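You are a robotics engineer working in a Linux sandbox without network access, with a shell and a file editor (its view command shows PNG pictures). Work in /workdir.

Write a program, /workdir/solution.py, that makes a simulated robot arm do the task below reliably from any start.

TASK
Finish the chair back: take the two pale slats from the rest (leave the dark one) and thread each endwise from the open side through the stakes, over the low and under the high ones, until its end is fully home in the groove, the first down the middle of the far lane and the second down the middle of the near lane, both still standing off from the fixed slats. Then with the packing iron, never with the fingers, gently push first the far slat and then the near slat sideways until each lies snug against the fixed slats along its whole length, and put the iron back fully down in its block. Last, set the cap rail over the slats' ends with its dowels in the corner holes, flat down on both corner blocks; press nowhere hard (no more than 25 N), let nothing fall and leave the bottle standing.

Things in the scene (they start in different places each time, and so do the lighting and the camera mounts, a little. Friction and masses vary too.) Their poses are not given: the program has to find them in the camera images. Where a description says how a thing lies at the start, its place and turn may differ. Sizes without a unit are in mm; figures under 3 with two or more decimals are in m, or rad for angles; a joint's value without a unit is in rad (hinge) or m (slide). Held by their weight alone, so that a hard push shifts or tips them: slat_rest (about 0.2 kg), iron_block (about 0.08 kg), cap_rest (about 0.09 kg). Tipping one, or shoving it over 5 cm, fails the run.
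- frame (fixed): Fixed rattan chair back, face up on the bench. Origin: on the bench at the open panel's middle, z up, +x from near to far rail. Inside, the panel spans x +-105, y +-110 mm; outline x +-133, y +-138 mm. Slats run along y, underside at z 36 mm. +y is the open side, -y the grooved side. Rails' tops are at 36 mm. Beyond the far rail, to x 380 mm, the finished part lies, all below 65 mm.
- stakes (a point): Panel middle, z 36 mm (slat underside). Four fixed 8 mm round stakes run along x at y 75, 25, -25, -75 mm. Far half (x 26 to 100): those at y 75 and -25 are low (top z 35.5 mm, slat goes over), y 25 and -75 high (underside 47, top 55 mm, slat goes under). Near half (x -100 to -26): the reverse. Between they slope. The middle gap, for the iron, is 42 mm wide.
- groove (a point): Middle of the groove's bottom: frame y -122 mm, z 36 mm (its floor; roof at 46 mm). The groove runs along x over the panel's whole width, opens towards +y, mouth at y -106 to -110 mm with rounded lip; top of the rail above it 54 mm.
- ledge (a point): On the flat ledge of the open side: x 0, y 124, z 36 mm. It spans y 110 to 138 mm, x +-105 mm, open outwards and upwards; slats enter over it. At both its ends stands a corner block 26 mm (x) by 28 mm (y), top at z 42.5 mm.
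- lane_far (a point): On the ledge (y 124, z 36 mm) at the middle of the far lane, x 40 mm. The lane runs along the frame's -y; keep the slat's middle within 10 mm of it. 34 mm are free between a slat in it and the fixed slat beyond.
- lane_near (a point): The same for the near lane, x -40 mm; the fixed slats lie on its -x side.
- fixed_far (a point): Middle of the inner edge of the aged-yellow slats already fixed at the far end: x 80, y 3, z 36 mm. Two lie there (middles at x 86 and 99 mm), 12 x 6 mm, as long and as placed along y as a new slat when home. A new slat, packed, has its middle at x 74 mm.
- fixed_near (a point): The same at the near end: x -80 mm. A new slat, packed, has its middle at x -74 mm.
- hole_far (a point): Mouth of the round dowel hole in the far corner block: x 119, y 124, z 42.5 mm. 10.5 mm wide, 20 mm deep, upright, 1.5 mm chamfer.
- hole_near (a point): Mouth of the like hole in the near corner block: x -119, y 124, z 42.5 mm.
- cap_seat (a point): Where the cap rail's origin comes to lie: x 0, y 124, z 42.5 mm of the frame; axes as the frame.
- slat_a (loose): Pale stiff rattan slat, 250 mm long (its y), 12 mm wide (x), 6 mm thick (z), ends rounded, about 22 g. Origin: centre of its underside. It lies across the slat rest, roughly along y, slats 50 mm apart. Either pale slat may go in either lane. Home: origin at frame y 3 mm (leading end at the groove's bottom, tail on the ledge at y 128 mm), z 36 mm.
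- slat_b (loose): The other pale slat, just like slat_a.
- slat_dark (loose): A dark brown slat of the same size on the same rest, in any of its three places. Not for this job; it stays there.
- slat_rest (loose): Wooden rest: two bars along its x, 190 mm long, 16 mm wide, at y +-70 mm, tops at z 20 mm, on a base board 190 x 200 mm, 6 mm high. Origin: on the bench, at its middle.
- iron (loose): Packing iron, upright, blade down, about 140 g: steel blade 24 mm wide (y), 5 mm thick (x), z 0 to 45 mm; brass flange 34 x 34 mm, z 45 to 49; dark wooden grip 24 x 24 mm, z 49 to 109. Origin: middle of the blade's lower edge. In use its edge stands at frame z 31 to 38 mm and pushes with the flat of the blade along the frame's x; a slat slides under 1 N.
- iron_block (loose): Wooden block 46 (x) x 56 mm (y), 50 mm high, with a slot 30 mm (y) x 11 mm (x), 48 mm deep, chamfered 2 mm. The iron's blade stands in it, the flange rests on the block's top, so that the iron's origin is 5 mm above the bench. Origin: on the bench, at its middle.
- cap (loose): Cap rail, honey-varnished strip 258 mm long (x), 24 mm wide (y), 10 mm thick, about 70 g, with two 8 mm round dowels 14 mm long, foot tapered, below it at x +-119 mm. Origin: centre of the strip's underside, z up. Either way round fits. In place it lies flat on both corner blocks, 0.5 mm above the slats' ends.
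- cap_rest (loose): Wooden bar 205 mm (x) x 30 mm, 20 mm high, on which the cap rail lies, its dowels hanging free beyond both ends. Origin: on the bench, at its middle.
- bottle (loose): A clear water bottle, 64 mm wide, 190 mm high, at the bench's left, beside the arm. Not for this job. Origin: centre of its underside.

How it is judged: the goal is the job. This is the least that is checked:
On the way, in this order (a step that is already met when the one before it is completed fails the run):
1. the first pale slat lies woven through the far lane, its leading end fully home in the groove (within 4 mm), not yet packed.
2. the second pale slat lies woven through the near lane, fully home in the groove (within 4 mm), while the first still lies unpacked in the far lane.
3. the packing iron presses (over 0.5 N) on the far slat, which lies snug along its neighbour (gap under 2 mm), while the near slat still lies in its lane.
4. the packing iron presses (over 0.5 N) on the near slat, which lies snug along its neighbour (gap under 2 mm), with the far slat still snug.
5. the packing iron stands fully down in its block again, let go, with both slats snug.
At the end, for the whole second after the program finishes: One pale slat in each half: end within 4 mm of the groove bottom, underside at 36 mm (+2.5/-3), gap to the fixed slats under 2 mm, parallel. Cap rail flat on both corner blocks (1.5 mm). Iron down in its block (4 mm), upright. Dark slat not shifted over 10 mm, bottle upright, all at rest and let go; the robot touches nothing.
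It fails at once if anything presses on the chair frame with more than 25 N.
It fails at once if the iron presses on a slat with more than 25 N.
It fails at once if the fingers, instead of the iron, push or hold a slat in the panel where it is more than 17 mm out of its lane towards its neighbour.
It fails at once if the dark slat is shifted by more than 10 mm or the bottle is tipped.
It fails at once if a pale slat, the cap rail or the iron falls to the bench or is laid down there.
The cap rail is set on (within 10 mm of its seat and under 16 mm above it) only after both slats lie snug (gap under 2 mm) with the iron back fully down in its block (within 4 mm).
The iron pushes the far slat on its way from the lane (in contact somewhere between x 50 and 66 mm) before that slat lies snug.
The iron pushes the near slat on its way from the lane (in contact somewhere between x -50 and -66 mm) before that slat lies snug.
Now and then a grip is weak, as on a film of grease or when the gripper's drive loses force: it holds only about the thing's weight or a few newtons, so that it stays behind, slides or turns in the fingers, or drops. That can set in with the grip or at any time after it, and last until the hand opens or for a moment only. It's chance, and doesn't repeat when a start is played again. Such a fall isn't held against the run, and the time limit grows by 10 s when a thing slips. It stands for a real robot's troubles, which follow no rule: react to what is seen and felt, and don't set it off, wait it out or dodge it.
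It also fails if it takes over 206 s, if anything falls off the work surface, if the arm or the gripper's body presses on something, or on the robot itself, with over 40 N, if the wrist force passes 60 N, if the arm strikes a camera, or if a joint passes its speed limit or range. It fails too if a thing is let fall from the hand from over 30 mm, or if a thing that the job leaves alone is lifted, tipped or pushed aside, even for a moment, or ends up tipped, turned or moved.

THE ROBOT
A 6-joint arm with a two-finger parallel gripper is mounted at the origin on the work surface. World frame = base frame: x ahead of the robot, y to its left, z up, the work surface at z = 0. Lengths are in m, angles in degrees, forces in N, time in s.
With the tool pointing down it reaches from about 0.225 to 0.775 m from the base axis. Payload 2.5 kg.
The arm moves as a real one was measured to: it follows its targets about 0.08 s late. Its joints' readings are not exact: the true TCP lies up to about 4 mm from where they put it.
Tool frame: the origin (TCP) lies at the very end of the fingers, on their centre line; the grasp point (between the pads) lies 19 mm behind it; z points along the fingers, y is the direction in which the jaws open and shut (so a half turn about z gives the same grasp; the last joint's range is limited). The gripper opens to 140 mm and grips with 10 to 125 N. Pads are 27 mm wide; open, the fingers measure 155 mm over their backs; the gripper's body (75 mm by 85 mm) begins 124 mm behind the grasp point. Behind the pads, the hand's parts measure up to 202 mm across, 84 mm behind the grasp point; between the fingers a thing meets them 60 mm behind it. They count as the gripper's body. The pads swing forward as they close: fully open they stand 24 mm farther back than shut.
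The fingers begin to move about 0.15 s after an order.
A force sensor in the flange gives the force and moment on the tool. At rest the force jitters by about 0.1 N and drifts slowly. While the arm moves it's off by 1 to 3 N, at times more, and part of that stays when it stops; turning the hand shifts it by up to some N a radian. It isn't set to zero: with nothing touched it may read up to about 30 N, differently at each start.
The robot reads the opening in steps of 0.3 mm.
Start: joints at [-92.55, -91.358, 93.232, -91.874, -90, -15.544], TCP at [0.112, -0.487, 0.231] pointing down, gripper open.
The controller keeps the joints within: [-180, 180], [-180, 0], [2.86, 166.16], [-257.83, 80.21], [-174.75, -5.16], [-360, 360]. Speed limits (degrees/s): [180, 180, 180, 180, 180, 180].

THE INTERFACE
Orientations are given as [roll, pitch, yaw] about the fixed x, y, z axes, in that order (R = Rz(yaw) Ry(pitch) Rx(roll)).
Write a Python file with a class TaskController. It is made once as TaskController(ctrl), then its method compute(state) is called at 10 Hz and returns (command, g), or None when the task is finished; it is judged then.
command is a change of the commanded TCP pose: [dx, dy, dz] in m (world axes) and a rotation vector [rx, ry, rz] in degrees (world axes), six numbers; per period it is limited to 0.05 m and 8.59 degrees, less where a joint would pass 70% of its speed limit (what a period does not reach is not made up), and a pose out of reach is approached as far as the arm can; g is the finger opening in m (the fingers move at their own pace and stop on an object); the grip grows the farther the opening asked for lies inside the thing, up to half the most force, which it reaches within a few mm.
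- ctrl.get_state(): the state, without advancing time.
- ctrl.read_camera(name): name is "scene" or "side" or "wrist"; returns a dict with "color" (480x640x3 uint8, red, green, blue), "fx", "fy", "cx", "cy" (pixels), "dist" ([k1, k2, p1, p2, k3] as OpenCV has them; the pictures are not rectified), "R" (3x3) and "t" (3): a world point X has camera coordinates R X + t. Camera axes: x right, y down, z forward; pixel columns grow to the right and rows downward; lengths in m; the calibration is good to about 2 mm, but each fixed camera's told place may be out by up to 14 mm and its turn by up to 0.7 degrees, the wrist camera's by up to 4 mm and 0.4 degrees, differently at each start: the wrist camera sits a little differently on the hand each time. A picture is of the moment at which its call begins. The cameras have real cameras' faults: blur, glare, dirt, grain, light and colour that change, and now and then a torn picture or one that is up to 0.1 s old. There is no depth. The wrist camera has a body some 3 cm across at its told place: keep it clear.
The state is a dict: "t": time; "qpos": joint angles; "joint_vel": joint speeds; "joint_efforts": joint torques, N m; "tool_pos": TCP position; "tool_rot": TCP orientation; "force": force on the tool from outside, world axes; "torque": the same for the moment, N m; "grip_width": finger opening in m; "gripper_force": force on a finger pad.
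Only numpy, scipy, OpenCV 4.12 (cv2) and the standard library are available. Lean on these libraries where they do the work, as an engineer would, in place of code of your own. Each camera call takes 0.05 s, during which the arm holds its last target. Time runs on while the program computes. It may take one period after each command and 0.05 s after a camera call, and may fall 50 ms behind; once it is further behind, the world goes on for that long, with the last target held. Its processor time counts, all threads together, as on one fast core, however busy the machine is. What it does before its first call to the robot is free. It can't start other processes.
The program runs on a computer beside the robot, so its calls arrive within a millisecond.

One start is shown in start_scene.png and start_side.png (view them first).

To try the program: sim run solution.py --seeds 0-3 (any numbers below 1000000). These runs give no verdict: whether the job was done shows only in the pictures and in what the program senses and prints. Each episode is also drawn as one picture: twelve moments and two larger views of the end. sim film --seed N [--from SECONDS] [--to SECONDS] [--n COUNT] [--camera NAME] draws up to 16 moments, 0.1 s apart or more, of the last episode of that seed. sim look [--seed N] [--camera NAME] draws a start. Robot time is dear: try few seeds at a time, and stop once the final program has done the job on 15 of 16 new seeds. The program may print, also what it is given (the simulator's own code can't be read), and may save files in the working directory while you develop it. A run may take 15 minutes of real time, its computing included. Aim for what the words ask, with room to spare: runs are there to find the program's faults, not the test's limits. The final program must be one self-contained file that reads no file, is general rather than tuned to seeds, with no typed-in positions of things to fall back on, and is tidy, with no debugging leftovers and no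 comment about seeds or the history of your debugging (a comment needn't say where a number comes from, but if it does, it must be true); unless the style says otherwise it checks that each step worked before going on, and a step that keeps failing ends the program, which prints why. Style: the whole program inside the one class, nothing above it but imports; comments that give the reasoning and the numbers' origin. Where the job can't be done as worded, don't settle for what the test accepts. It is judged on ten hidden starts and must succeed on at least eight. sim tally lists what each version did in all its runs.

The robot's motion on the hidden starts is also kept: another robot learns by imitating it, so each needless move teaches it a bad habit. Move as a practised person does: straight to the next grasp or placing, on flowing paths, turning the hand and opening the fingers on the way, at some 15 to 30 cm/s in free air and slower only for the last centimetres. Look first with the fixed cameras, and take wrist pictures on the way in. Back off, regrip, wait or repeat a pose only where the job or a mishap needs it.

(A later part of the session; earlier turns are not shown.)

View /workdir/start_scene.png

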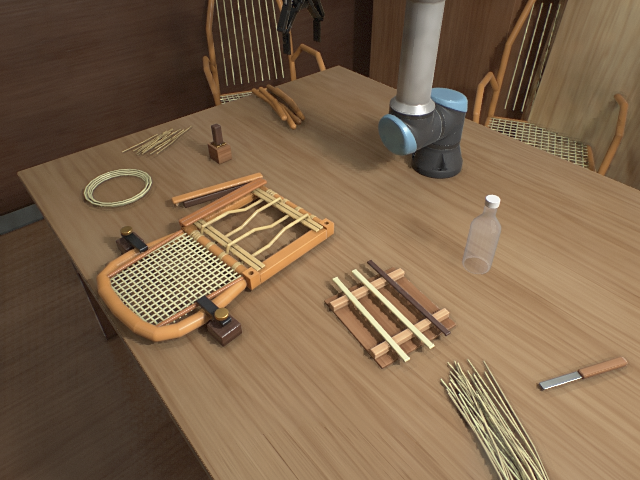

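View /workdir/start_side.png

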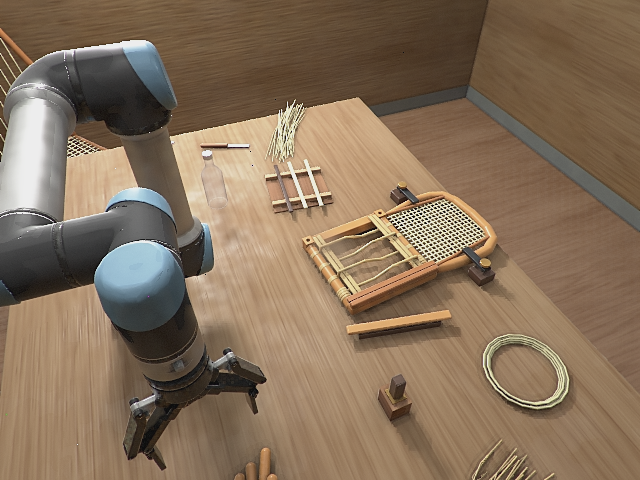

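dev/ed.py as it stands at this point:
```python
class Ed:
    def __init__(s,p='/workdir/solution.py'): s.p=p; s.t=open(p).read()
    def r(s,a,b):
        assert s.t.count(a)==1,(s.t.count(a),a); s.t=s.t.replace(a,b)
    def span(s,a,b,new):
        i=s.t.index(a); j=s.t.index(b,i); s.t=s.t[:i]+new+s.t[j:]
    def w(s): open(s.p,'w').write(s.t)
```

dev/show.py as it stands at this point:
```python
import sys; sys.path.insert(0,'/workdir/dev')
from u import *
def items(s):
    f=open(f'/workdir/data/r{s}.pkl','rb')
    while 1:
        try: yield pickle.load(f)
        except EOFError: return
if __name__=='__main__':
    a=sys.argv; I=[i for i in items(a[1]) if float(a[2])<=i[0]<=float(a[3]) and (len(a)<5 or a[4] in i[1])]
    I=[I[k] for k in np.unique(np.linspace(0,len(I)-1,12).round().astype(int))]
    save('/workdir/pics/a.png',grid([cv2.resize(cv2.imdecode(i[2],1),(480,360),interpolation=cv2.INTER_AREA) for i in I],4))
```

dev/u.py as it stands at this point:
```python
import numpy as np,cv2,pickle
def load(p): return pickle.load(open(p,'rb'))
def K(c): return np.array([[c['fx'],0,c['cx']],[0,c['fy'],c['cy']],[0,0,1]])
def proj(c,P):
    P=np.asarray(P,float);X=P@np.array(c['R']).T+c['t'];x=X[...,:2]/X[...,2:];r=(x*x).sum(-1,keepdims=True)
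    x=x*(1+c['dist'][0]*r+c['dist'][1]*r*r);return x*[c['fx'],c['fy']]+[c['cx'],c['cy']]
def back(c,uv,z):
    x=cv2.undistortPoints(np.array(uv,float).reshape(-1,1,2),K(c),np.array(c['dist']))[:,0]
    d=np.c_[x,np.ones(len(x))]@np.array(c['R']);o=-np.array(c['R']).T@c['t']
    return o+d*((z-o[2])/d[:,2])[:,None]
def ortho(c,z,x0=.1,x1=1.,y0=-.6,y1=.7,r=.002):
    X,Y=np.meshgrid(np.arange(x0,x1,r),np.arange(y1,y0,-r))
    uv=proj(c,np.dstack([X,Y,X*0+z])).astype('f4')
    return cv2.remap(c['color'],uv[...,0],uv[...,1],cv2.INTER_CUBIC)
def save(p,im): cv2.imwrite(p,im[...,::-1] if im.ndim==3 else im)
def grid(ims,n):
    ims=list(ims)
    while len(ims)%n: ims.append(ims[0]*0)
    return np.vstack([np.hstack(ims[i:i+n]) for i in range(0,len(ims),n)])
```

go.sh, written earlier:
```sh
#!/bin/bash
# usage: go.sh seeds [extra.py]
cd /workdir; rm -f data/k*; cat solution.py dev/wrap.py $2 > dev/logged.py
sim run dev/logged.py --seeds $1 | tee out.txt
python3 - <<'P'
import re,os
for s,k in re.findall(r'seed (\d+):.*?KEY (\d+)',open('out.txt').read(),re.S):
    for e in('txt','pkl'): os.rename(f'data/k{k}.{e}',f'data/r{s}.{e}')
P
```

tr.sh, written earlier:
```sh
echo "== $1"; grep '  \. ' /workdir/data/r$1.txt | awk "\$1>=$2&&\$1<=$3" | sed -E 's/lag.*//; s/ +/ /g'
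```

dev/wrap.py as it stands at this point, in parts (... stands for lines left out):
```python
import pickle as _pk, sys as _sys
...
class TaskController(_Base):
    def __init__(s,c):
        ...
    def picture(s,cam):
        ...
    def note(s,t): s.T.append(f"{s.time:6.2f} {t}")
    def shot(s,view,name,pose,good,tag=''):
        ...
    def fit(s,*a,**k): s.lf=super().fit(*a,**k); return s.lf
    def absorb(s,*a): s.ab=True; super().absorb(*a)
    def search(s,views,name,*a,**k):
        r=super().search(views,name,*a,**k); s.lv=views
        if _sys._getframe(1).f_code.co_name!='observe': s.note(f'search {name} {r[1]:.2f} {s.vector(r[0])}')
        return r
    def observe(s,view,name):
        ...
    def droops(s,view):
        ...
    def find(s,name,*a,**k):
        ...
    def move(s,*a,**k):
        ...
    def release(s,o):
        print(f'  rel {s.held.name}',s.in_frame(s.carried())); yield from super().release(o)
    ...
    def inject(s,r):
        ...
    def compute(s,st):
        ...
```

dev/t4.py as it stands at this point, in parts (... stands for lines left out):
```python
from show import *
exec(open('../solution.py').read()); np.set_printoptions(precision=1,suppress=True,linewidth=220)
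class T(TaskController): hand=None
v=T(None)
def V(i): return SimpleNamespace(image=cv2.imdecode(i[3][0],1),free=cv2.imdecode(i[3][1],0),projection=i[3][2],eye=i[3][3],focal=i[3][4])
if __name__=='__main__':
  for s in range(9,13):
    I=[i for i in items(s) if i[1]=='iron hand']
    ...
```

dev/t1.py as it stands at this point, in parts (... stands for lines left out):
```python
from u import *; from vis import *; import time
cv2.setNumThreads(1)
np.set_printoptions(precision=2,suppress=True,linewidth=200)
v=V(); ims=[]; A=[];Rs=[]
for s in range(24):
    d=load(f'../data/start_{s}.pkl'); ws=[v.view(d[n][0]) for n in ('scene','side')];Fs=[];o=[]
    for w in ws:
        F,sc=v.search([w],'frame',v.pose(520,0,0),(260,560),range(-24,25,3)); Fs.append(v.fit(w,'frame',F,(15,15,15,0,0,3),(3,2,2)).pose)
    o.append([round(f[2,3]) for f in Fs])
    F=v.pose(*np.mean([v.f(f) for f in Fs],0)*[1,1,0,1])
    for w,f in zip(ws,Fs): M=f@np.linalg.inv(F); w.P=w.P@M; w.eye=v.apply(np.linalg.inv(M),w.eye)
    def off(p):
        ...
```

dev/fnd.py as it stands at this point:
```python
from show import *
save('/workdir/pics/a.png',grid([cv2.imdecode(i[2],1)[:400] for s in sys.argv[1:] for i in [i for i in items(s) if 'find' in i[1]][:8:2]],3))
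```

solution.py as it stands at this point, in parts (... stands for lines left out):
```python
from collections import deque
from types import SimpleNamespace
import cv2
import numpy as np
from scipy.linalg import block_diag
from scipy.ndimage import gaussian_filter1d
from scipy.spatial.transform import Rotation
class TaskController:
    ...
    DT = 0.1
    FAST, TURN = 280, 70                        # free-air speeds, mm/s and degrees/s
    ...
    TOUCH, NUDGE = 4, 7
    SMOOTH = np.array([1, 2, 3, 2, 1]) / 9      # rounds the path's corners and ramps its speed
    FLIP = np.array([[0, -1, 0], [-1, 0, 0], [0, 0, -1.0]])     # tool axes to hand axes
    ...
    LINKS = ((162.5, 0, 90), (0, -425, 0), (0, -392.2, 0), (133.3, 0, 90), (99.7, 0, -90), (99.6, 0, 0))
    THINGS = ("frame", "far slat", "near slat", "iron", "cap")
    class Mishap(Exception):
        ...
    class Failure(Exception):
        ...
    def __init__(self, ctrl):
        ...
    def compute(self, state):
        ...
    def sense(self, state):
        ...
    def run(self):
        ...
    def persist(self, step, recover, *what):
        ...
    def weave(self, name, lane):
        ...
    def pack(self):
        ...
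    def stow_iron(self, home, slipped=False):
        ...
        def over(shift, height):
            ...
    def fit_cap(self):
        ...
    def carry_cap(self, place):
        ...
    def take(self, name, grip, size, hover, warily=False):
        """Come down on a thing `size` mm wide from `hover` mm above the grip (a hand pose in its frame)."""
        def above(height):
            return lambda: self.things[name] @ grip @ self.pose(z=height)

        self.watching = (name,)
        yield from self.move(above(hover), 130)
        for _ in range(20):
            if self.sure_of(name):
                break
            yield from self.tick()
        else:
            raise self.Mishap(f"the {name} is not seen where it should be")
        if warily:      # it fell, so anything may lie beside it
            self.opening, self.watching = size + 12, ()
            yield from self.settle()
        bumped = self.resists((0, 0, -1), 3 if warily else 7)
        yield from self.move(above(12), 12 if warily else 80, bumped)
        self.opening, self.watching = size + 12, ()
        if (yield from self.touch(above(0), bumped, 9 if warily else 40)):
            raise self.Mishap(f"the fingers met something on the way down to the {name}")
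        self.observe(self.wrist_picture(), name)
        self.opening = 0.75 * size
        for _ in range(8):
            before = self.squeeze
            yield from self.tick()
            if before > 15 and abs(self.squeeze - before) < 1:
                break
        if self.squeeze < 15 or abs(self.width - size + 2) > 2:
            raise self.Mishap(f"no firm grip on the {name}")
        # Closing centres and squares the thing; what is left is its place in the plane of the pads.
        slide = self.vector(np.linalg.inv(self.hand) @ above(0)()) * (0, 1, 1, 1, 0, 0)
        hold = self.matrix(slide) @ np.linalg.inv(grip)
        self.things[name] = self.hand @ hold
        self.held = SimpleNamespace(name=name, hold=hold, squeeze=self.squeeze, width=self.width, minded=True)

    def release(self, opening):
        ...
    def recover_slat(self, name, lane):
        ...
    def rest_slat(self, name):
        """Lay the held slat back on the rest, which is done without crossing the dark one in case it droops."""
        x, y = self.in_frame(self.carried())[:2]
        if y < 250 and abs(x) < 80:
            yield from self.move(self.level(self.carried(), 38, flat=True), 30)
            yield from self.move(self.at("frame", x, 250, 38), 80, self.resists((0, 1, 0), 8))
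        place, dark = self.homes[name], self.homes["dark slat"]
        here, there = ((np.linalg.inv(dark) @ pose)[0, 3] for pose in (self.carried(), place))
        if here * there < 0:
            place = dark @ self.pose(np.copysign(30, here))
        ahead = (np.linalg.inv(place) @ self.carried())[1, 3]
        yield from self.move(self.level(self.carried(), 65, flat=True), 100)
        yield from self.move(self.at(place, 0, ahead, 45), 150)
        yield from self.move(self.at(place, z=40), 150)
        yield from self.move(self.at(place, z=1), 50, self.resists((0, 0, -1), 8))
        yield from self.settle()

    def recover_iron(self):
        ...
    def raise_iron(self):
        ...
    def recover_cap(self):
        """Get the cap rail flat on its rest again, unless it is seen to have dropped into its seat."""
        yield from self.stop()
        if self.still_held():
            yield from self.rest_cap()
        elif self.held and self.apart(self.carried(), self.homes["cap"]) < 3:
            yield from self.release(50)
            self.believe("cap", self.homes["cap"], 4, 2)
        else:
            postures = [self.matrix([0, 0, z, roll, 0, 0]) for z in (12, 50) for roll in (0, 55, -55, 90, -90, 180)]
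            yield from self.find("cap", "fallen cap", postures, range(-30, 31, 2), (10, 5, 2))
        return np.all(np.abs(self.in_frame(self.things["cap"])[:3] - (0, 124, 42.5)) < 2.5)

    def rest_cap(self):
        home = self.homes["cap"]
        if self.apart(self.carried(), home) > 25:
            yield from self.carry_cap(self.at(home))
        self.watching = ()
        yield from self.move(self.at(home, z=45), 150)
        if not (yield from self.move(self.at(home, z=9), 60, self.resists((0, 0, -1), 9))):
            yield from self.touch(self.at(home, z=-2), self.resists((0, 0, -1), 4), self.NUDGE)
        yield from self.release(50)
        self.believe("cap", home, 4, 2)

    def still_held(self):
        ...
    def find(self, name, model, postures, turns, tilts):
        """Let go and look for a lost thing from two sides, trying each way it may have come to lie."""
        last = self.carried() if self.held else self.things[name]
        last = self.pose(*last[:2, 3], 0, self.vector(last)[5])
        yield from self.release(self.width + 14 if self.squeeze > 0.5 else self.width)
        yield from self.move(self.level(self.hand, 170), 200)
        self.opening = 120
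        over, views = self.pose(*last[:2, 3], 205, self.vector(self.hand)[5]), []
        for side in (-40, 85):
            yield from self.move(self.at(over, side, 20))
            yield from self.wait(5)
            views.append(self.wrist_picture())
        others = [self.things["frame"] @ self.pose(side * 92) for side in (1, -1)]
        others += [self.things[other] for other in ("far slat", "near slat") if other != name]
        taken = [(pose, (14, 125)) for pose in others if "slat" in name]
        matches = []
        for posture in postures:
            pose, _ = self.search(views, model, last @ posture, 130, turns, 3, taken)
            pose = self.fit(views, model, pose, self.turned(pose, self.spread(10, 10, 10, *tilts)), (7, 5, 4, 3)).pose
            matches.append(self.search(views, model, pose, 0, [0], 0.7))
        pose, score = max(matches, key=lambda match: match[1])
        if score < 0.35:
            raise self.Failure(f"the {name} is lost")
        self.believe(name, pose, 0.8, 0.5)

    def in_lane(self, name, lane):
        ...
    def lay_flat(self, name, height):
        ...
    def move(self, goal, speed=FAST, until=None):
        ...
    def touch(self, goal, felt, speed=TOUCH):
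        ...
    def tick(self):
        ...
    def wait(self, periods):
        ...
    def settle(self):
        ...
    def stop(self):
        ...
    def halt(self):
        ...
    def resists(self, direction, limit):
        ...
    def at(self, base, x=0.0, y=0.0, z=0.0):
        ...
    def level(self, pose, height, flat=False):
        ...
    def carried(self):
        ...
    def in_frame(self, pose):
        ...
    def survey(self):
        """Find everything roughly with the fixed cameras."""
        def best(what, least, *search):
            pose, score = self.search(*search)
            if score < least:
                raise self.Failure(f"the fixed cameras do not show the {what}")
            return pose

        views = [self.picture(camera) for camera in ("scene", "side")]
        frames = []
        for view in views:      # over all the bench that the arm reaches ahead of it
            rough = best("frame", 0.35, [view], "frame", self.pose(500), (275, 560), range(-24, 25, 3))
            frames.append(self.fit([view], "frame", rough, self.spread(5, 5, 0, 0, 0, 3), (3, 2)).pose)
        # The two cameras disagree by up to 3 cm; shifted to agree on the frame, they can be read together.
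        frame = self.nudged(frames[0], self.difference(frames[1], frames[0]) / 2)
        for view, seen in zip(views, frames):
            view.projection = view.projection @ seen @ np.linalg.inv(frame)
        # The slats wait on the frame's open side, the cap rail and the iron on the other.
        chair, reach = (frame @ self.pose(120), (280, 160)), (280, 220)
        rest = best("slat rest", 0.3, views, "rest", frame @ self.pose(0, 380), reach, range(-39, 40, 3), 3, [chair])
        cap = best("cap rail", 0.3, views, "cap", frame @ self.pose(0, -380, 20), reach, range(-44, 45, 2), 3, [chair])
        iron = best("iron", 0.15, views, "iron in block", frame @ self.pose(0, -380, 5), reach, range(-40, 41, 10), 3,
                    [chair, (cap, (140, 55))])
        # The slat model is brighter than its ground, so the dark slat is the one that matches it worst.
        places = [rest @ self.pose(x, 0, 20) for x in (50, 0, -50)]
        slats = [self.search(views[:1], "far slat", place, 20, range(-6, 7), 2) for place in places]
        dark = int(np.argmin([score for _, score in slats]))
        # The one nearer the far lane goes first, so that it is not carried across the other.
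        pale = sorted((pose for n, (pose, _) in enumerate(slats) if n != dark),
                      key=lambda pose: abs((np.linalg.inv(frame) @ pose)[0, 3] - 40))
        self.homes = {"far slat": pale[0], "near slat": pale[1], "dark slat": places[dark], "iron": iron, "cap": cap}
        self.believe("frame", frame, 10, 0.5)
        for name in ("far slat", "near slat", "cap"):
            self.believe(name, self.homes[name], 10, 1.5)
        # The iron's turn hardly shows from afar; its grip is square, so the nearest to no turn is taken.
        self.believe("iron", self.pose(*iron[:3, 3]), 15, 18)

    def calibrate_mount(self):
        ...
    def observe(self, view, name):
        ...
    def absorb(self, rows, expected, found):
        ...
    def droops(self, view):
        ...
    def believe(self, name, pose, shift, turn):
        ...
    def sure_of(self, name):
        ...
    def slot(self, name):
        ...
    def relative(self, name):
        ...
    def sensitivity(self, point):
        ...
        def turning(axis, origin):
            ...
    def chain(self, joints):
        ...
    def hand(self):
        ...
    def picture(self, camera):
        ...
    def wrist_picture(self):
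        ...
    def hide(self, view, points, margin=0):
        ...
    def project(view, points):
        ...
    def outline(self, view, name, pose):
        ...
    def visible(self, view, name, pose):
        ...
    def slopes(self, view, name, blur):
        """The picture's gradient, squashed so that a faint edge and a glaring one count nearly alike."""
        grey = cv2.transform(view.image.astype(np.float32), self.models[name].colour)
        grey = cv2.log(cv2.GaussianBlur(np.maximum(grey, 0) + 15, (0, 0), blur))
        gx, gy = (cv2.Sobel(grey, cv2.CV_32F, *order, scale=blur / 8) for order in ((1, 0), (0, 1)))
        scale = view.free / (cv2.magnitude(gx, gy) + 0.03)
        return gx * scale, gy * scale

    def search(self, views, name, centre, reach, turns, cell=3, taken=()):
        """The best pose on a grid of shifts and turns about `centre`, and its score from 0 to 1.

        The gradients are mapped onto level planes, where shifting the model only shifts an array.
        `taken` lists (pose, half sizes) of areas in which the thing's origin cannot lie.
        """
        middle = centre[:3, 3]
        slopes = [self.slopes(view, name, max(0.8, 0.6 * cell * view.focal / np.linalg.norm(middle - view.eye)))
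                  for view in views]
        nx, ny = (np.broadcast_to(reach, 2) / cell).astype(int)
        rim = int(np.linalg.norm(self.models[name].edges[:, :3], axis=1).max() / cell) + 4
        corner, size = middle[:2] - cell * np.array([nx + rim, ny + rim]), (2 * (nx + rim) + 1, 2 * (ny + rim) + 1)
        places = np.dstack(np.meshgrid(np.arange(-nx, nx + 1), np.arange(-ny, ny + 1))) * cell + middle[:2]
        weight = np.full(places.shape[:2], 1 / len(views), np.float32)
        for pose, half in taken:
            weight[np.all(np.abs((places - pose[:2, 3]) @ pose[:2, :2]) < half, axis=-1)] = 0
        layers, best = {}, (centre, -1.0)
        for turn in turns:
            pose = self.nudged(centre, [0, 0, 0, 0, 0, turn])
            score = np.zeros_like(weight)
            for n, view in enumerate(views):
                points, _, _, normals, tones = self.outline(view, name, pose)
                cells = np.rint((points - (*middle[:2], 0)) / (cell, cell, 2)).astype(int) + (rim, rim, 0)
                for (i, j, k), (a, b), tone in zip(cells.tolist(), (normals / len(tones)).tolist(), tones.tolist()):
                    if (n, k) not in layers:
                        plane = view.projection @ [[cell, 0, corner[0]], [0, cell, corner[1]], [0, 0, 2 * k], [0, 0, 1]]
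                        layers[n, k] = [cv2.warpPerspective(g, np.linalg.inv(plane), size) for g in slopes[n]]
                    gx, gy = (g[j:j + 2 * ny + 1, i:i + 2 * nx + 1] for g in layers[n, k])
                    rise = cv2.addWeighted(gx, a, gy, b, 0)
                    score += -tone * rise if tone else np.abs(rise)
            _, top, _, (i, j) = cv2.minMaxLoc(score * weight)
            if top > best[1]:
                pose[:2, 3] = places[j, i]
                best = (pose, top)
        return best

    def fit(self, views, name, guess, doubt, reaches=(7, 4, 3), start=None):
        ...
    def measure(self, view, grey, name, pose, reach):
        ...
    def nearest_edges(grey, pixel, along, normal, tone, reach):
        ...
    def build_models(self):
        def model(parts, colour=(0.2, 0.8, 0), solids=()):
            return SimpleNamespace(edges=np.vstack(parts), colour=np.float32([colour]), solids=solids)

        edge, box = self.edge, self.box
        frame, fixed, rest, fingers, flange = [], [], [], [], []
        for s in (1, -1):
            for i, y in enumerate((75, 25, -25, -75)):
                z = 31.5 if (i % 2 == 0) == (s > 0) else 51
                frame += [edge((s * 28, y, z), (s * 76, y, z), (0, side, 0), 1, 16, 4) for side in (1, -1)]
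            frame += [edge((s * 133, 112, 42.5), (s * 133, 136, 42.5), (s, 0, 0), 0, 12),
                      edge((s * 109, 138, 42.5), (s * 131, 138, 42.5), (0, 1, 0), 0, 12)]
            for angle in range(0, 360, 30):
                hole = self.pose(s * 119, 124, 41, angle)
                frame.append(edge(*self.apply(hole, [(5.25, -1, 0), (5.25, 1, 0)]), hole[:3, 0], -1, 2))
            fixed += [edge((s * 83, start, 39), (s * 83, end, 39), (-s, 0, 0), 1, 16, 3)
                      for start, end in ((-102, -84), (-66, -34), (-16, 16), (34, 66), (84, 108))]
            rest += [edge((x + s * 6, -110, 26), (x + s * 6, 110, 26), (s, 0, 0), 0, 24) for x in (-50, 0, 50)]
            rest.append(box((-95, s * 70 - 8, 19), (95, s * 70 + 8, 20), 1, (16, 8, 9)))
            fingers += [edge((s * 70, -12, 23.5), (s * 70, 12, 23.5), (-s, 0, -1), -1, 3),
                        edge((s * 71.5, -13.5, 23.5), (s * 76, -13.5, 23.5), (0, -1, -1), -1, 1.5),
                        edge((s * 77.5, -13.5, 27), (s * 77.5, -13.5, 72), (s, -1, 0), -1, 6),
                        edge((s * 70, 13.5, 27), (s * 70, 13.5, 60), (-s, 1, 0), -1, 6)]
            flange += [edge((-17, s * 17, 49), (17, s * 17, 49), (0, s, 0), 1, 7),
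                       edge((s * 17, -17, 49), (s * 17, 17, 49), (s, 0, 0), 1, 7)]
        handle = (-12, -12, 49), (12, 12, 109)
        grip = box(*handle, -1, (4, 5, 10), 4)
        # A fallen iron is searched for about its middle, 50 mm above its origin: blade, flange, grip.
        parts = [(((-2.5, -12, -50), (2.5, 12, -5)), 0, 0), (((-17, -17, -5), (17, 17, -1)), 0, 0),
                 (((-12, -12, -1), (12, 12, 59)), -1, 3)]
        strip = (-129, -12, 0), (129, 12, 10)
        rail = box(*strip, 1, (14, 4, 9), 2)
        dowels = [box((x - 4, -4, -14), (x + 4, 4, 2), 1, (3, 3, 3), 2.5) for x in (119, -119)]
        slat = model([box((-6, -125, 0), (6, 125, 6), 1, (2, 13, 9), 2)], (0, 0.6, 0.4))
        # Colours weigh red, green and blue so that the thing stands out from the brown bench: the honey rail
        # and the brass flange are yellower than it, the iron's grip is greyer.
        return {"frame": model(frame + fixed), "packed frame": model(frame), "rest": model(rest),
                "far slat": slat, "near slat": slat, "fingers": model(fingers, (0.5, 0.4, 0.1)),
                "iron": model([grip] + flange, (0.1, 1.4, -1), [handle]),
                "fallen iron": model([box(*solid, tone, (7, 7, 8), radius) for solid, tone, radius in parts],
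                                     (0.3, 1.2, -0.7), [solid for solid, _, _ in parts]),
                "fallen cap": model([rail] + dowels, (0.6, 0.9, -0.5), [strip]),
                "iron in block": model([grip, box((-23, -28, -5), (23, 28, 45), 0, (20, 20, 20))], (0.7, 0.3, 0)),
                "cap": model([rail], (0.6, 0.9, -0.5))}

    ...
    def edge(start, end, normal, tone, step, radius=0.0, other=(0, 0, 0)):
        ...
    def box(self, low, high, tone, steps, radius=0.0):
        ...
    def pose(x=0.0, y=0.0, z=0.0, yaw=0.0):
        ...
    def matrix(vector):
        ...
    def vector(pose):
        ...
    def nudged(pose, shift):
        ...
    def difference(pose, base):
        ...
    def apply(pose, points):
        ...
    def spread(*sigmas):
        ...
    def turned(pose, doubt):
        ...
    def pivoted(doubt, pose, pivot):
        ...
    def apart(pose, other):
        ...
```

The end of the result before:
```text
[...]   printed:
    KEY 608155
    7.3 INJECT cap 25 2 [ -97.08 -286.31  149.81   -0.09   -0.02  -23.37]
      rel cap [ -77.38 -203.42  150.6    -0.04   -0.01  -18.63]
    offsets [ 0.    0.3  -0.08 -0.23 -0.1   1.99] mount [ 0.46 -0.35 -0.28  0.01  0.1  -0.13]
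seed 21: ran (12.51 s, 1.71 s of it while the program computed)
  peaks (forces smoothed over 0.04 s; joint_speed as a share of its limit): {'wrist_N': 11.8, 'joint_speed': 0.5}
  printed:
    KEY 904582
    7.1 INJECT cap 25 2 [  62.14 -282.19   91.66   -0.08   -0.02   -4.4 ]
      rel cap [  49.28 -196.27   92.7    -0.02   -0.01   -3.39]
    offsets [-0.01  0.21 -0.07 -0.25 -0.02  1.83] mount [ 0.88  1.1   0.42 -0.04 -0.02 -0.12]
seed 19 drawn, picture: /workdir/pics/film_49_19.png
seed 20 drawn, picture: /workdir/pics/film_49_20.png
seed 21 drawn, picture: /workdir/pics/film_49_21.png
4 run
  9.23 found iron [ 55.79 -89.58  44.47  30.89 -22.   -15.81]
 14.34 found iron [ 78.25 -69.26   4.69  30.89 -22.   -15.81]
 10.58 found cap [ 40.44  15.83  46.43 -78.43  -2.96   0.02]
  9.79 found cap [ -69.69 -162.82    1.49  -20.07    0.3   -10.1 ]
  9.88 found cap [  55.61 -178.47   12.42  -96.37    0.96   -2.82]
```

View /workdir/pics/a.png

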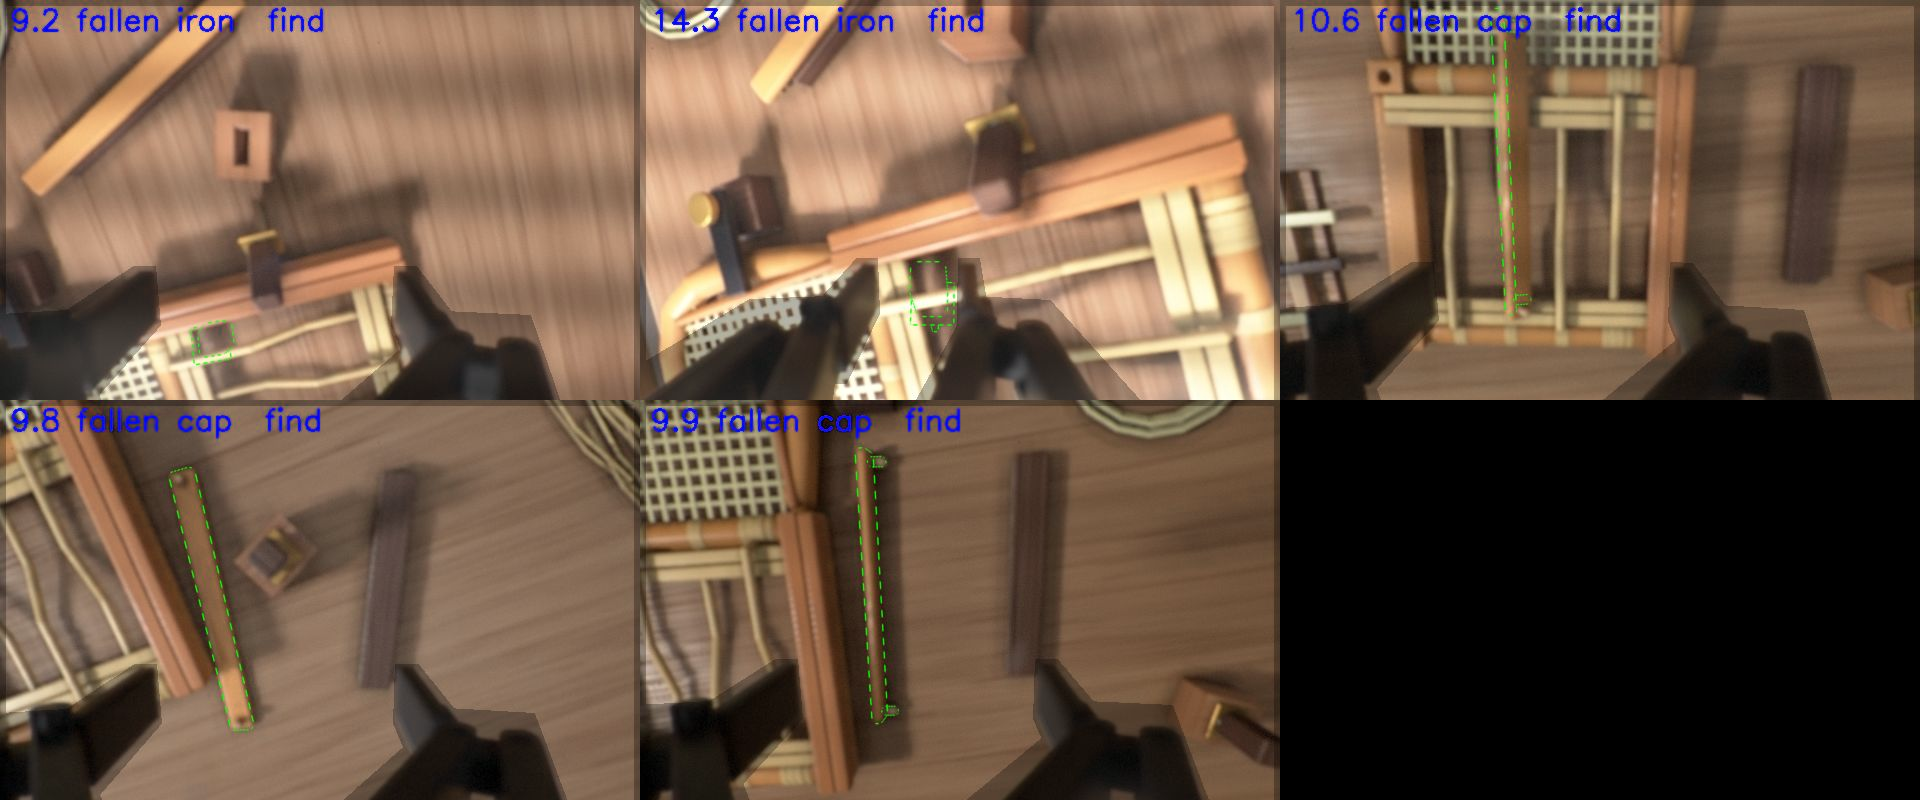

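```bash
cd /workdir/dev; bash tr.sh 17 5.6 7; python3 - <<'E'
from ed import *
e=Ed()
e.r("turns, cell=3, taken=()):","turns, cell=3, taken=(), slack=0):")
e.r('''origin cannot lie.
''','''origin cannot lie, and `slack` is
        by how many cells the other views may disagree with the first.
''')
e.r('''                points, _, _, normals, tones = self.outline(view, name, pose)
''','''                part = np.zeros_like(weight)
                points, _, _, normals, tones = self.outline(view, name, pose)
''')
e.r('''                    score += -tone * rise if tone else np.abs(rise)
''','''                    part += -tone * rise if tone else np.abs(rise)
                score += cv2.dilate(part, None, iterations=slack) if n and slack else part
''')
e.span("        chair, reach = ","        # The slat model",'''        # Each is placed by the nearer camera and only confirmed, to within 2 cm, by the other.
        chair, reach = (frame @ self.pose(120), (280, 160)), (280, 220)
        rest = best("slat rest", 0.3, views, "rest", frame @ self.pose(0, 380), reach,
                    range(-39, 40, 3), 3, [chair], 6)
        cap = best("cap rail", 0.3, views[::-1], "cap", frame @ self.pose(0, -380, 20), reach,
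                   range(-44, 45, 2), 3, [chair], 6)
        iron = best("iron", 0.15, views[::-1], "iron in block", frame @ self.pose(0, -380, 5), reach,
                    range(-40, 41, 10), 3, [chair, (cap, (140, 55))], 6)
''')
e.r('''        yield from self.release(self.width + 14 if self.squeeze > 0.5 else self.width)
''','''        yield from self.release(26 if "slat" in name else 40)
''')
e.span("postures = [self.matrix([0, 0, z, roll","        return np.all",'''yield from self.find("cap", "cap", [self.pose(z=20), self.pose(z=42.5)], range(-30, 31, 2), (0.1, 1, 2))
            if abs(self.apply(np.linalg.inv(self.homes["cap"]), self.things["cap"][:3, 3])[1]) < 16 and self.lay_flat("cap", 20):
                return False
            if np.any(np.abs(self.in_frame(self.things["cap"]) - (0, 124, 42.5, 0, 0, 0)) > (3, 3, 4, 2, 1.5, 1.5)):
                raise self.Failure("the cap rail fell off its rest and cannot be taken the right way up")
            return True
        return False
''')
e.span("        return np.all(np.abs(self.in_frame","\n    def rest_cap","")
e.span('                "fallen cap"','                "iron in block"',"")
e.span("        strip = (","        slat = model","")
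e.r('''model([rail], (0.6''','''model([box((-129, -12, 0), (129, 12, 10), 1, (14, 4, 9), 2)], (0.6''')
e.w()
e=Ed('wrap.py');e.r("        print(f'  rel {s.held.name}',s.in_frame(s.carried())); yield from super().release(o)","        if s.held: print(f'  rel {s.held.name}',s.in_frame(s.carried()))\n        yield from super().release(o)");e.r("not in" if 0 else "!='observe'"," not in('observe','find')");e.w()
E
cat > t5.py <<'E'
from show import *
exec(open('../solution.py').read()); np.set_printoptions(precision=1,suppress=True,linewidth=220)
class C:
    def __init__(s,d,k): s.d=d;s.k=k
    def read_camera(s,n): return s.d[n][s.k]
class T(TaskController):
    def search(s,*a): r=super().search(*a); s.sc.append(round(r[1],2)); return r
import glob
for s in range(int(sys.argv[1]),int(sys.argv[2])):
  o=[]
  for k in (0,1):
    d=load(f'../data/start_{s}.pkl'); v=T(C(d,k)); v.sc=[]; v.sense(d['st'])
    try: v.survey(); v.calibrate_mount()
    except v.Failure as e: print(s,e,v.sc); continue
    o.append(np.array([v.in_frame(v.homes[n])[[0,1,5]] for n in ('far slat','near slat','cap','iron')]).round())
  print(s,*o[0].astype(int),v.sc,np.abs(o[0]-o[-1])[:,:2].max())
E
python3 t5.py 0 24
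cat > t6.py <<'E'
from t4 import *
for s in (13,14,15):
    I=[i for i in items(s) if 'slat find' in i[1]]
    for a,b in zip(I[::2],I[1::2]):
        views=[V(a),V(b)];last=v.pose(*a[4][:2,3],0,v.vector(a[4])[5]+.7);M=[]
        for z,p in ((0, 0), (20, 0), (36, 0), (48, 0), (15, 7), (25, 10), (15, -7), (30, -5), (30, -12)):
            pose,_=v.search(views,'far slat',last@v.matrix([0,0,z,p,0,0]),60,np.arange(-9,9,1.5),3)
            pose=v.fit(views,'far slat',pose,v.turned(pose,v.spread(10,10,10,4,.1,2)),(7,5,4,3)).pose
            M.append(v.search(views,'far slat',pose,0,[0],.7))
        M.sort(key=lambda m:-m[1]); print(s,round(a[0]),*[(v.vector(m[0])[1:4],round(m[1],2)) for m in M[:4]])
E
python3 t6.py
```

```text
== 17
 5.62 . touch:465 [ -99.2 -329.2 74.8 0. 0. 11.8] F [22.8 3.6 -7.2] w 36.0 g 0.0
 5.72 . touch:465 [ -99.2 -329.2 72.5 0. 0. 11.8] F [22.4 4.2 -7.1] w 36.0 g 0.0
 5.82 . touch:465 [ -99.4 -329.5 71.4 0. -0. 11.8] F [22.5 4.1 -7.2] w 36.0 g 0.0
 5.97 . touch:465 [ -99.4 -329.5 71.1 0. -0. 11.8] F [22.8 4. -6.9] w 36.0 g 0.0
 6.07 . touch:465 [ -99.4 -329.5 71.1 0. -0. 11.8] F [22.5 4.1 -6.9] w 26.0 g 0.0
 6.17 . touch:465 [ -99.3 -329.7 71.3 -0. -0. 11.8] F [22.8 4. -5.2] w 22.6 g 61.2
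 6.27 . _run:1013 [ -99.3 -329.7 71.3 -0. -0. 11.8] F [22.8 4.3 -4.6] w 22.6 g 61.2
 6.37 . _run:1013 [ -99.5 -329.5 71.7 0. 0. 11.8] F [22.7 3.9 -8.8] w 22.6 g 60.9
 6.47 . _run:1013 [ -99.6 -329.5 75.2 0. 0. 11.8] F [22.7 3.5 -9.1] w 22.6 g 61.5
 6.57 . _run:1013 [ -99.6 -329.4 84. 0.1 0. 11.8] F [22.7 4. -9.9] w 23.6 g 24.5
0 [-60 309  -2] [-111  303   -2] [  23 -233  -14] [ -25 -346  -10] [0.73, 0.73, 0.6, 0.78, 0.62, 0.78, 0.76, 0.3] 1.0
1 [  2 431 -16] [ 96 408 -17] [ -66 -280   -4] [-150 -402  -20] [0.66, 0.7, 0.63, 0.66, 0.61, 0.83, 0.24, 0.82] 0.0
2 [-98 391  10] [-150  383    8] [  81 -310    6] [ -52 -228   30] [0.64, 0.7, 0.61, 0.73, 0.53, 0.79, 0.8, 0.4] 0.0
3 [ 41 333  -8] [-58 343  -9] [ -20 -203    0] [-130 -284   30] [0.71, 0.65, 0.63, 0.76, 0.54, 0.8, 0.38, 0.75] 0.0
4 [-75 390 -14] [-124  399  -14] [ -70 -196    6] [  63 -338   20] [0.63, 0.67, 0.6, 0.66, 0.62, 0.36, 0.75, 0.76] 3.0
5 [ 62 317 -21] [ 12 335 -24] [ -85 -212   -6] [ -67 -290  -10] [0.64, 0.6, 0.5, 0.73, 0.53, 0.4, 0.81, 0.81] 3.0
6 [ 29 341   1] [-21 349   2] [   3 -236    2] [-106 -349   10] [0.7, 0.68, 0.62, 0.78, 0.65, 0.75, 0.76, 0.37] 2.0
7 [ 35 305  -9] [-65 319 -10] [  41 -206    6] [-110 -356  -10] [0.72, 0.69, 0.62, 0.74, 0.67, 0.84, 0.5, 0.82] 0.0
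8 [-31 301  -4] [-131  304   -4] [ -35 -213  -16] [-137 -456  -30] [0.72, 0.72, 0.62, 0.7, 0.6, 0.73, 0.52, 0.72] 0.0
9 [ 36 350   6] [ 88 351   3] [ -96 -281  -22] [-106 -389   20] [0.69, 0.69, 0.57, 0.68, 0.6, 0.77, 0.78, 0.25] 0.0
10 [-40 458  20] [-135  429   18] [ -22 -295   -8] [ -57 -385    0] [0.7, 0.69, 0.67, 0.75, 0.58, 0.8, 0.41, 0.78] 0.0
11 [-27 380   0] [-79 378   1] [ -25 -244   10] [ -89 -394   30] [0.73, 0.65, 0.66, 0.75, 0.64, 0.82, 0.81, 0.32] 0.0
12 [-52 319  18] [-98 312  18] [ -29 -265  -10] [   0 -416  -20] [0.6, 0.68, 0.62, 0.65, 0.67, 0.21, 0.81, 0.81] 0.0
13 [-55 305  -4] [-105  314   -3] [   1 -341    6] [ -98 -245   30] [0.73, 0.75, 0.63, 0.74, 0.57, 0.82, 0.81, 0.37] 1.0
14 [ 36 336  -2] [-62 339  -4] [ -52 -219    2] [-113 -328   20] [0.6, 0.6, 0.57, 0.68, 0.58, 0.81, 0.39, 0.82] 3.0
15 [ 73 363  -3] [-25 380  -4] [ -16 -201    0] [  48 -324   40] [0.6, 0.7, 0.58, 0.61, 0.63, 0.77, 0.29, 0.78] 0.0
16 [ 30 363  18] [-18 349  17] [  67 -327   26] [ -25 -258  -20] [0.54, 0.69, 0.56, 0.71, 0.54, 0.16, 0.65, 0.64] 0.0
17 [-19 349   3] [-117  338    1] [ -13 -215   -2] [ -91 -331   20] [0.67, 0.69, 0.64, 0.73, 0.61, 0.74, 0.49, 0.75] 0.0
18 [-68 284   0] [-165  276    2] [   5 -428    4] [ -72 -357   10] [0.63, 0.51, 0.54, 0.62, 0.6, 0.79, 0.41, 0.8] 0.0
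19 [-17 317   6] [-119  313    6] [  38 -262    2] [ -73 -371   30] [0.69, 0.66, 0.63, 0.74, 0.59, 0.78, 0.53, 0.77] 0.0
20 [ 46 305  -5] [ 97 298  -7] [-105 -323  -24] [ -47 -242   30] [0.75, 0.71, 0.65, 0.7, 0.58, 0.87, 0.87, 0.34] 0.0
21 [-101  319    2] [-147  318    2] [  66 -316   -4] [ -80 -493  -10] [0.58, 0.62, 0.59, 0.6, 0.54, 0.77, 0.77, 0.34] 3.0
22 [ 82 321  22] [-13 285  25] [ -61 -405  -24] [ -23 -334   10] [0.72, 0.69, 0.67, 0.72, 0.65, 0.75, 0.46, 0.76] 0.0
23 [-105  298   -5] [-157  299   -5] [   8 -268   24] [  67 -353   20] [0.72, 0.62, 0.64, 0.71, 0.66, 0.8, 0.8, 0.32] 2.0
13 12 (array([178.6,   1.3,  -0.7]), 0.71) (array([178.5,   1.3,  -0.6]), 0.71) (array([178.4,   1.2,  -0.4]), 0.71) (array([178.3,   1.4,  -0.4]), 0.7)
13 37 (array([80.9, 33.4, -5. ]), 0.71) (array([80.9, 33.4, -5.1]), 0.71) (array([98.3, 32.3, -4.5]), 0.65) (array([98.3, 32.3, -4.6]), 0.65)
13 43 (array([95.7, 31.6, -4. ]), 0.65) (array([95.6, 31.6, -3.9]), 0.65) (array([80.4, 32.9, -4.2]), 0.65) (array([80.1, 32.9, -3.9]), 0.65)
14 12 (array([222.8,  21.8,  -0.2]), 0.61) (array([222.5,  21.6,   0.5]), 0.61) (array([222.4,  21.6,   0.6]), 0.61) (array([222.7,  21.7,   0.1]), 0.61)
14 32 (array([99.2, 33.7, -4.8]), 0.71) (array([99.2, 33.7, -4.8]), 0.71) (array([99.2, 33.8, -4.9]), 0.71) (array([116.1,  32.8,  -4.4]), 0.67)
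14 38 (array([114.1,  32.2,  -4.4]), 0.66) (array([114.2,  32.3,  -4.6]), 0.65) (array([114.1,  32.3,  -4.2]), 0.65) (array([98.9, 33.7, -4.8]), 0.65)
15 12 (array([204.1,  21.5,   0.7]), 0.57) (array([204.1,  21.6,   0.6]), 0.57) (array([204.1,  21.3,   0.9]), 0.57) (array([204.2,  21.6,   0.5]), 0.57)
15 33 (array([76.5, 33.9, -4.7]), 0.65) (array([76.5, 33.8, -4.6]), 0.65) (array([76.4, 33.8, -4.6]), 0.65) (array([76.5, 33.9, -4.7]), 0.65)
```

```bash
cd /workdir/dev; python3 - <<'E'
from ed import *
e=Ed()
e.r('''        self.homes = {"far slat": pale[0], "near slat": pale[1], "dark slat": places[dark], "iron": iron, "cap": cap}
        self.believe("frame", frame, 10, 0.5)
        for name in ("far slat", "near slat", "cap"):
            self.believe(name, self.homes[name], 10, 1.5)
''','''        self.believe("frame", frame, 10, 0.5)
        for name, pose in zip(("far slat", "near slat", "cap"), pale + [cap]):
            self.believe(name, pose, 10, 1.5)
        # Where things go back to. The dark slat is kept relative to the pale ones, which get measured finely.
        self.homes = {"iron": iron, "cap": cap}
        self.dark = {name: np.linalg.inv(self.things[name]) @ places[dark] for name in ("far slat", "near slat")}
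''')
e.r('''        place, dark = self.homes[name], self.homes["dark slat"]
''','''        place = self.level(self.homes[name], 20, flat=True)()
        dark = place @ self.dark[name]
''')
e.r('''        self.things[name] = self.hand @ hold
''','''        self.things[name] = self.hand @ hold
        self.homes.setdefault(name, self.things[name])
''')
e.w()
E
cat > fin.py <<'E'
from u import *; import sys,glob,os
ims=[]
for s in sys.argv[1:]:
    im=cv2.imread(max(glob.glob(f'/workdir/pics/film_*_{s}.png'),key=os.path.getmtime)); im=np.hstack([im[675:,:360],im[675:,820:1100]]); cv2.putText(im,s,(10,60),0,1.2,(0,0,255),2); ims.append(im)
cv2.imwrite('/workdir/pics/a.png',grid(ims,3))
E
./go.sh 24-32 | grep -v -E "KEY|printed|drawn|offsets" | cut -c1-140; python3 fin.py {24..32}
```

View /workdir/pics/a.png

```text
seed 24: ran (47.58 s, 0.48 s of it while the program computed)
  peaks (forces smoothed over 0.04 s; joint_speed as a share of its limit): {'wrist_N': 8.64, 'joint_speed': 0.37}
      rel far slat [39.98  3.03 36.76  0.03  0.    0.01]
      rel near slat [-40.02   3.08  36.74   0.04   0.01   0.01]
      rel iron [ -58.24 -306.01    4.93    0.01   -0.01  -12.99]
      rel cap [ -0.12 123.94  42.12  -0.01   0.01  -0.  ]
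    46.3 s: the chair back is finished
seed 25: ran (48.73 s, 0.43 s of it while the program computed)
  peaks (forces smoothed over 0.04 s; joint_speed as a share of its limit): {'wrist_N': 6.19, 'joint_speed': 0.44}
      rel far slat [39.96  2.73 36.68  0.08  0.    0.02]
      rel near slat [-40.03   2.42  36.74   0.05   0.     0.01]
      rel iron [  37.82 -478.48    5.05   -0.01   -0.02  -19.84]
      rel cap [ -0.05 124.    42.38  -0.     0.01   0.  ]
    47.4 s: the chair back is finished
seed 26: ran (50.14 s, 0.44 s of it while the program computed)
  peaks (forces smoothed over 0.04 s; joint_speed as a share of its limit): {'wrist_N': 9.54, 'joint_speed': 0.31}
      rel far slat [39.97  2.94 36.78  0.02  0.01  0.  ]
      rel near slat [-40.03   2.62  36.62   0.07   0.01   0.01]
      rel iron [-185.01 -387.89    4.97    0.     -0.01  -18.32]
      rel cap [ -0.5  123.64  42.15  -0.04   0.07  -0.01]
    48.8 s: the chair back is finished
seed 27: ran (47.19 s, 0.44 s of it while the program computed)
  peaks (forces smoothed over 0.04 s; joint_speed as a share of its limit): {'wrist_N': 6.61, 'joint_speed': 0.46}
      rel far slat [39.97  3.46 36.65  0.08  0.01  0.02]
      rel near slat [-40.02   3.06  36.76   0.04   0.     0.01]
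      rel iron [  16.36 -247.04    4.95   -0.     -0.     14.55]
      rel cap [ -0.04 124.01  42.29  -0.     0.     0.  ]
    45.9 s: the chair back is finished
seed 28: ran (48.03 s, 0.53 s of it while the program computed)
  peaks (forces smoothed over 0.04 s; joint_speed as a share of its limit): {'wrist_N': 7.35, 'joint_speed': 0.48}
      rel far slat [39.98  3.72 36.81  0.03  0.    0.01]
      rel near slat [-40.02   3.05  36.78   0.04   0.     0.01]
      rel iron [ -72.81 -376.05    4.96   -0.     -0.01   -8.92]
      rel cap [ -0.02 123.99  42.36  -0.    -0.     0.  ]
    46.7 s: the chair back is finished
seed 29: ran (48.23 s, 0.48 s of it while the program computed)
  peaks (forces smoothed over 0.04 s; joint_speed as a share of its limit): {'wrist_N': 6.59, 'joint_speed': 0.35}
      rel far slat [39.97  2.69 36.64  0.07  0.01  0.02]
      rel near slat [-40.04   2.44  36.69   0.05   0.01   0.01]
      rel iron [ -62.08 -352.16    5.02   -0.      0.     -0.37]
      rel cap [ -0.07 124.01  42.33   0.     0.01   0.  ]
    46.9 s: the chair back is finished
seed 30: ran (47.15 s, 0.55 s of it while the program computed)
  peaks (forces smoothed over 0.04 s; joint_speed as a share of its limit): {'wrist_N': 9.45, 'joint_speed': 0.37}
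      rel far slat [39.97  3.79 36.76  0.04  0.01  0.01]
      rel near slat [-40.04   3.18  36.69   0.05   0.01   0.01]
      rel iron [-101.67 -320.25    4.93    0.     -0.01    6.95]
      rel cap [ -0.02 124.    42.2   -0.01  -0.01   0.  ]
    45.9 s: the chair back is finished
seed 31: ran (47.29 s, 0.54 s of it while the program computed)
  peaks (forces smoothed over 0.04 s; joint_speed as a share of its limit): {'wrist_N': 8.15, 'joint_speed': 0.4}
      rel far slat [39.96  3.16 36.75  0.05  0.01  0.01]
      rel near slat [-40.03   3.02  36.79   0.03   0.     0.  ]
      rel iron [ -69.42 -333.11    4.79    0.01   -0.02   38.84]
      rel cap [ -0.02 124.    42.15  -0.    -0.     0.  ]
    46.0 s: the chair back is finished
seed 32: ran (47.81 s, 0.46 s of it while the program computed)
  peaks (forces smoothed over 0.04 s; joint_speed as a share of its limit): {'wrist_N': 6.15, 'joint_speed': 0.54}
      rel far slat [39.96  3.45 36.64  0.08  0.01  0.02]
      rel near slat [-40.03   2.45  36.68   0.05   0.01   0.01]
      rel iron [-151.15 -376.41    4.96   -0.     -0.02  -14.21]
      rel cap [ -0.06 124.01  42.23  -0.     0.01   0.  ]
    46.5 s: the chair back is finished
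9 run
```

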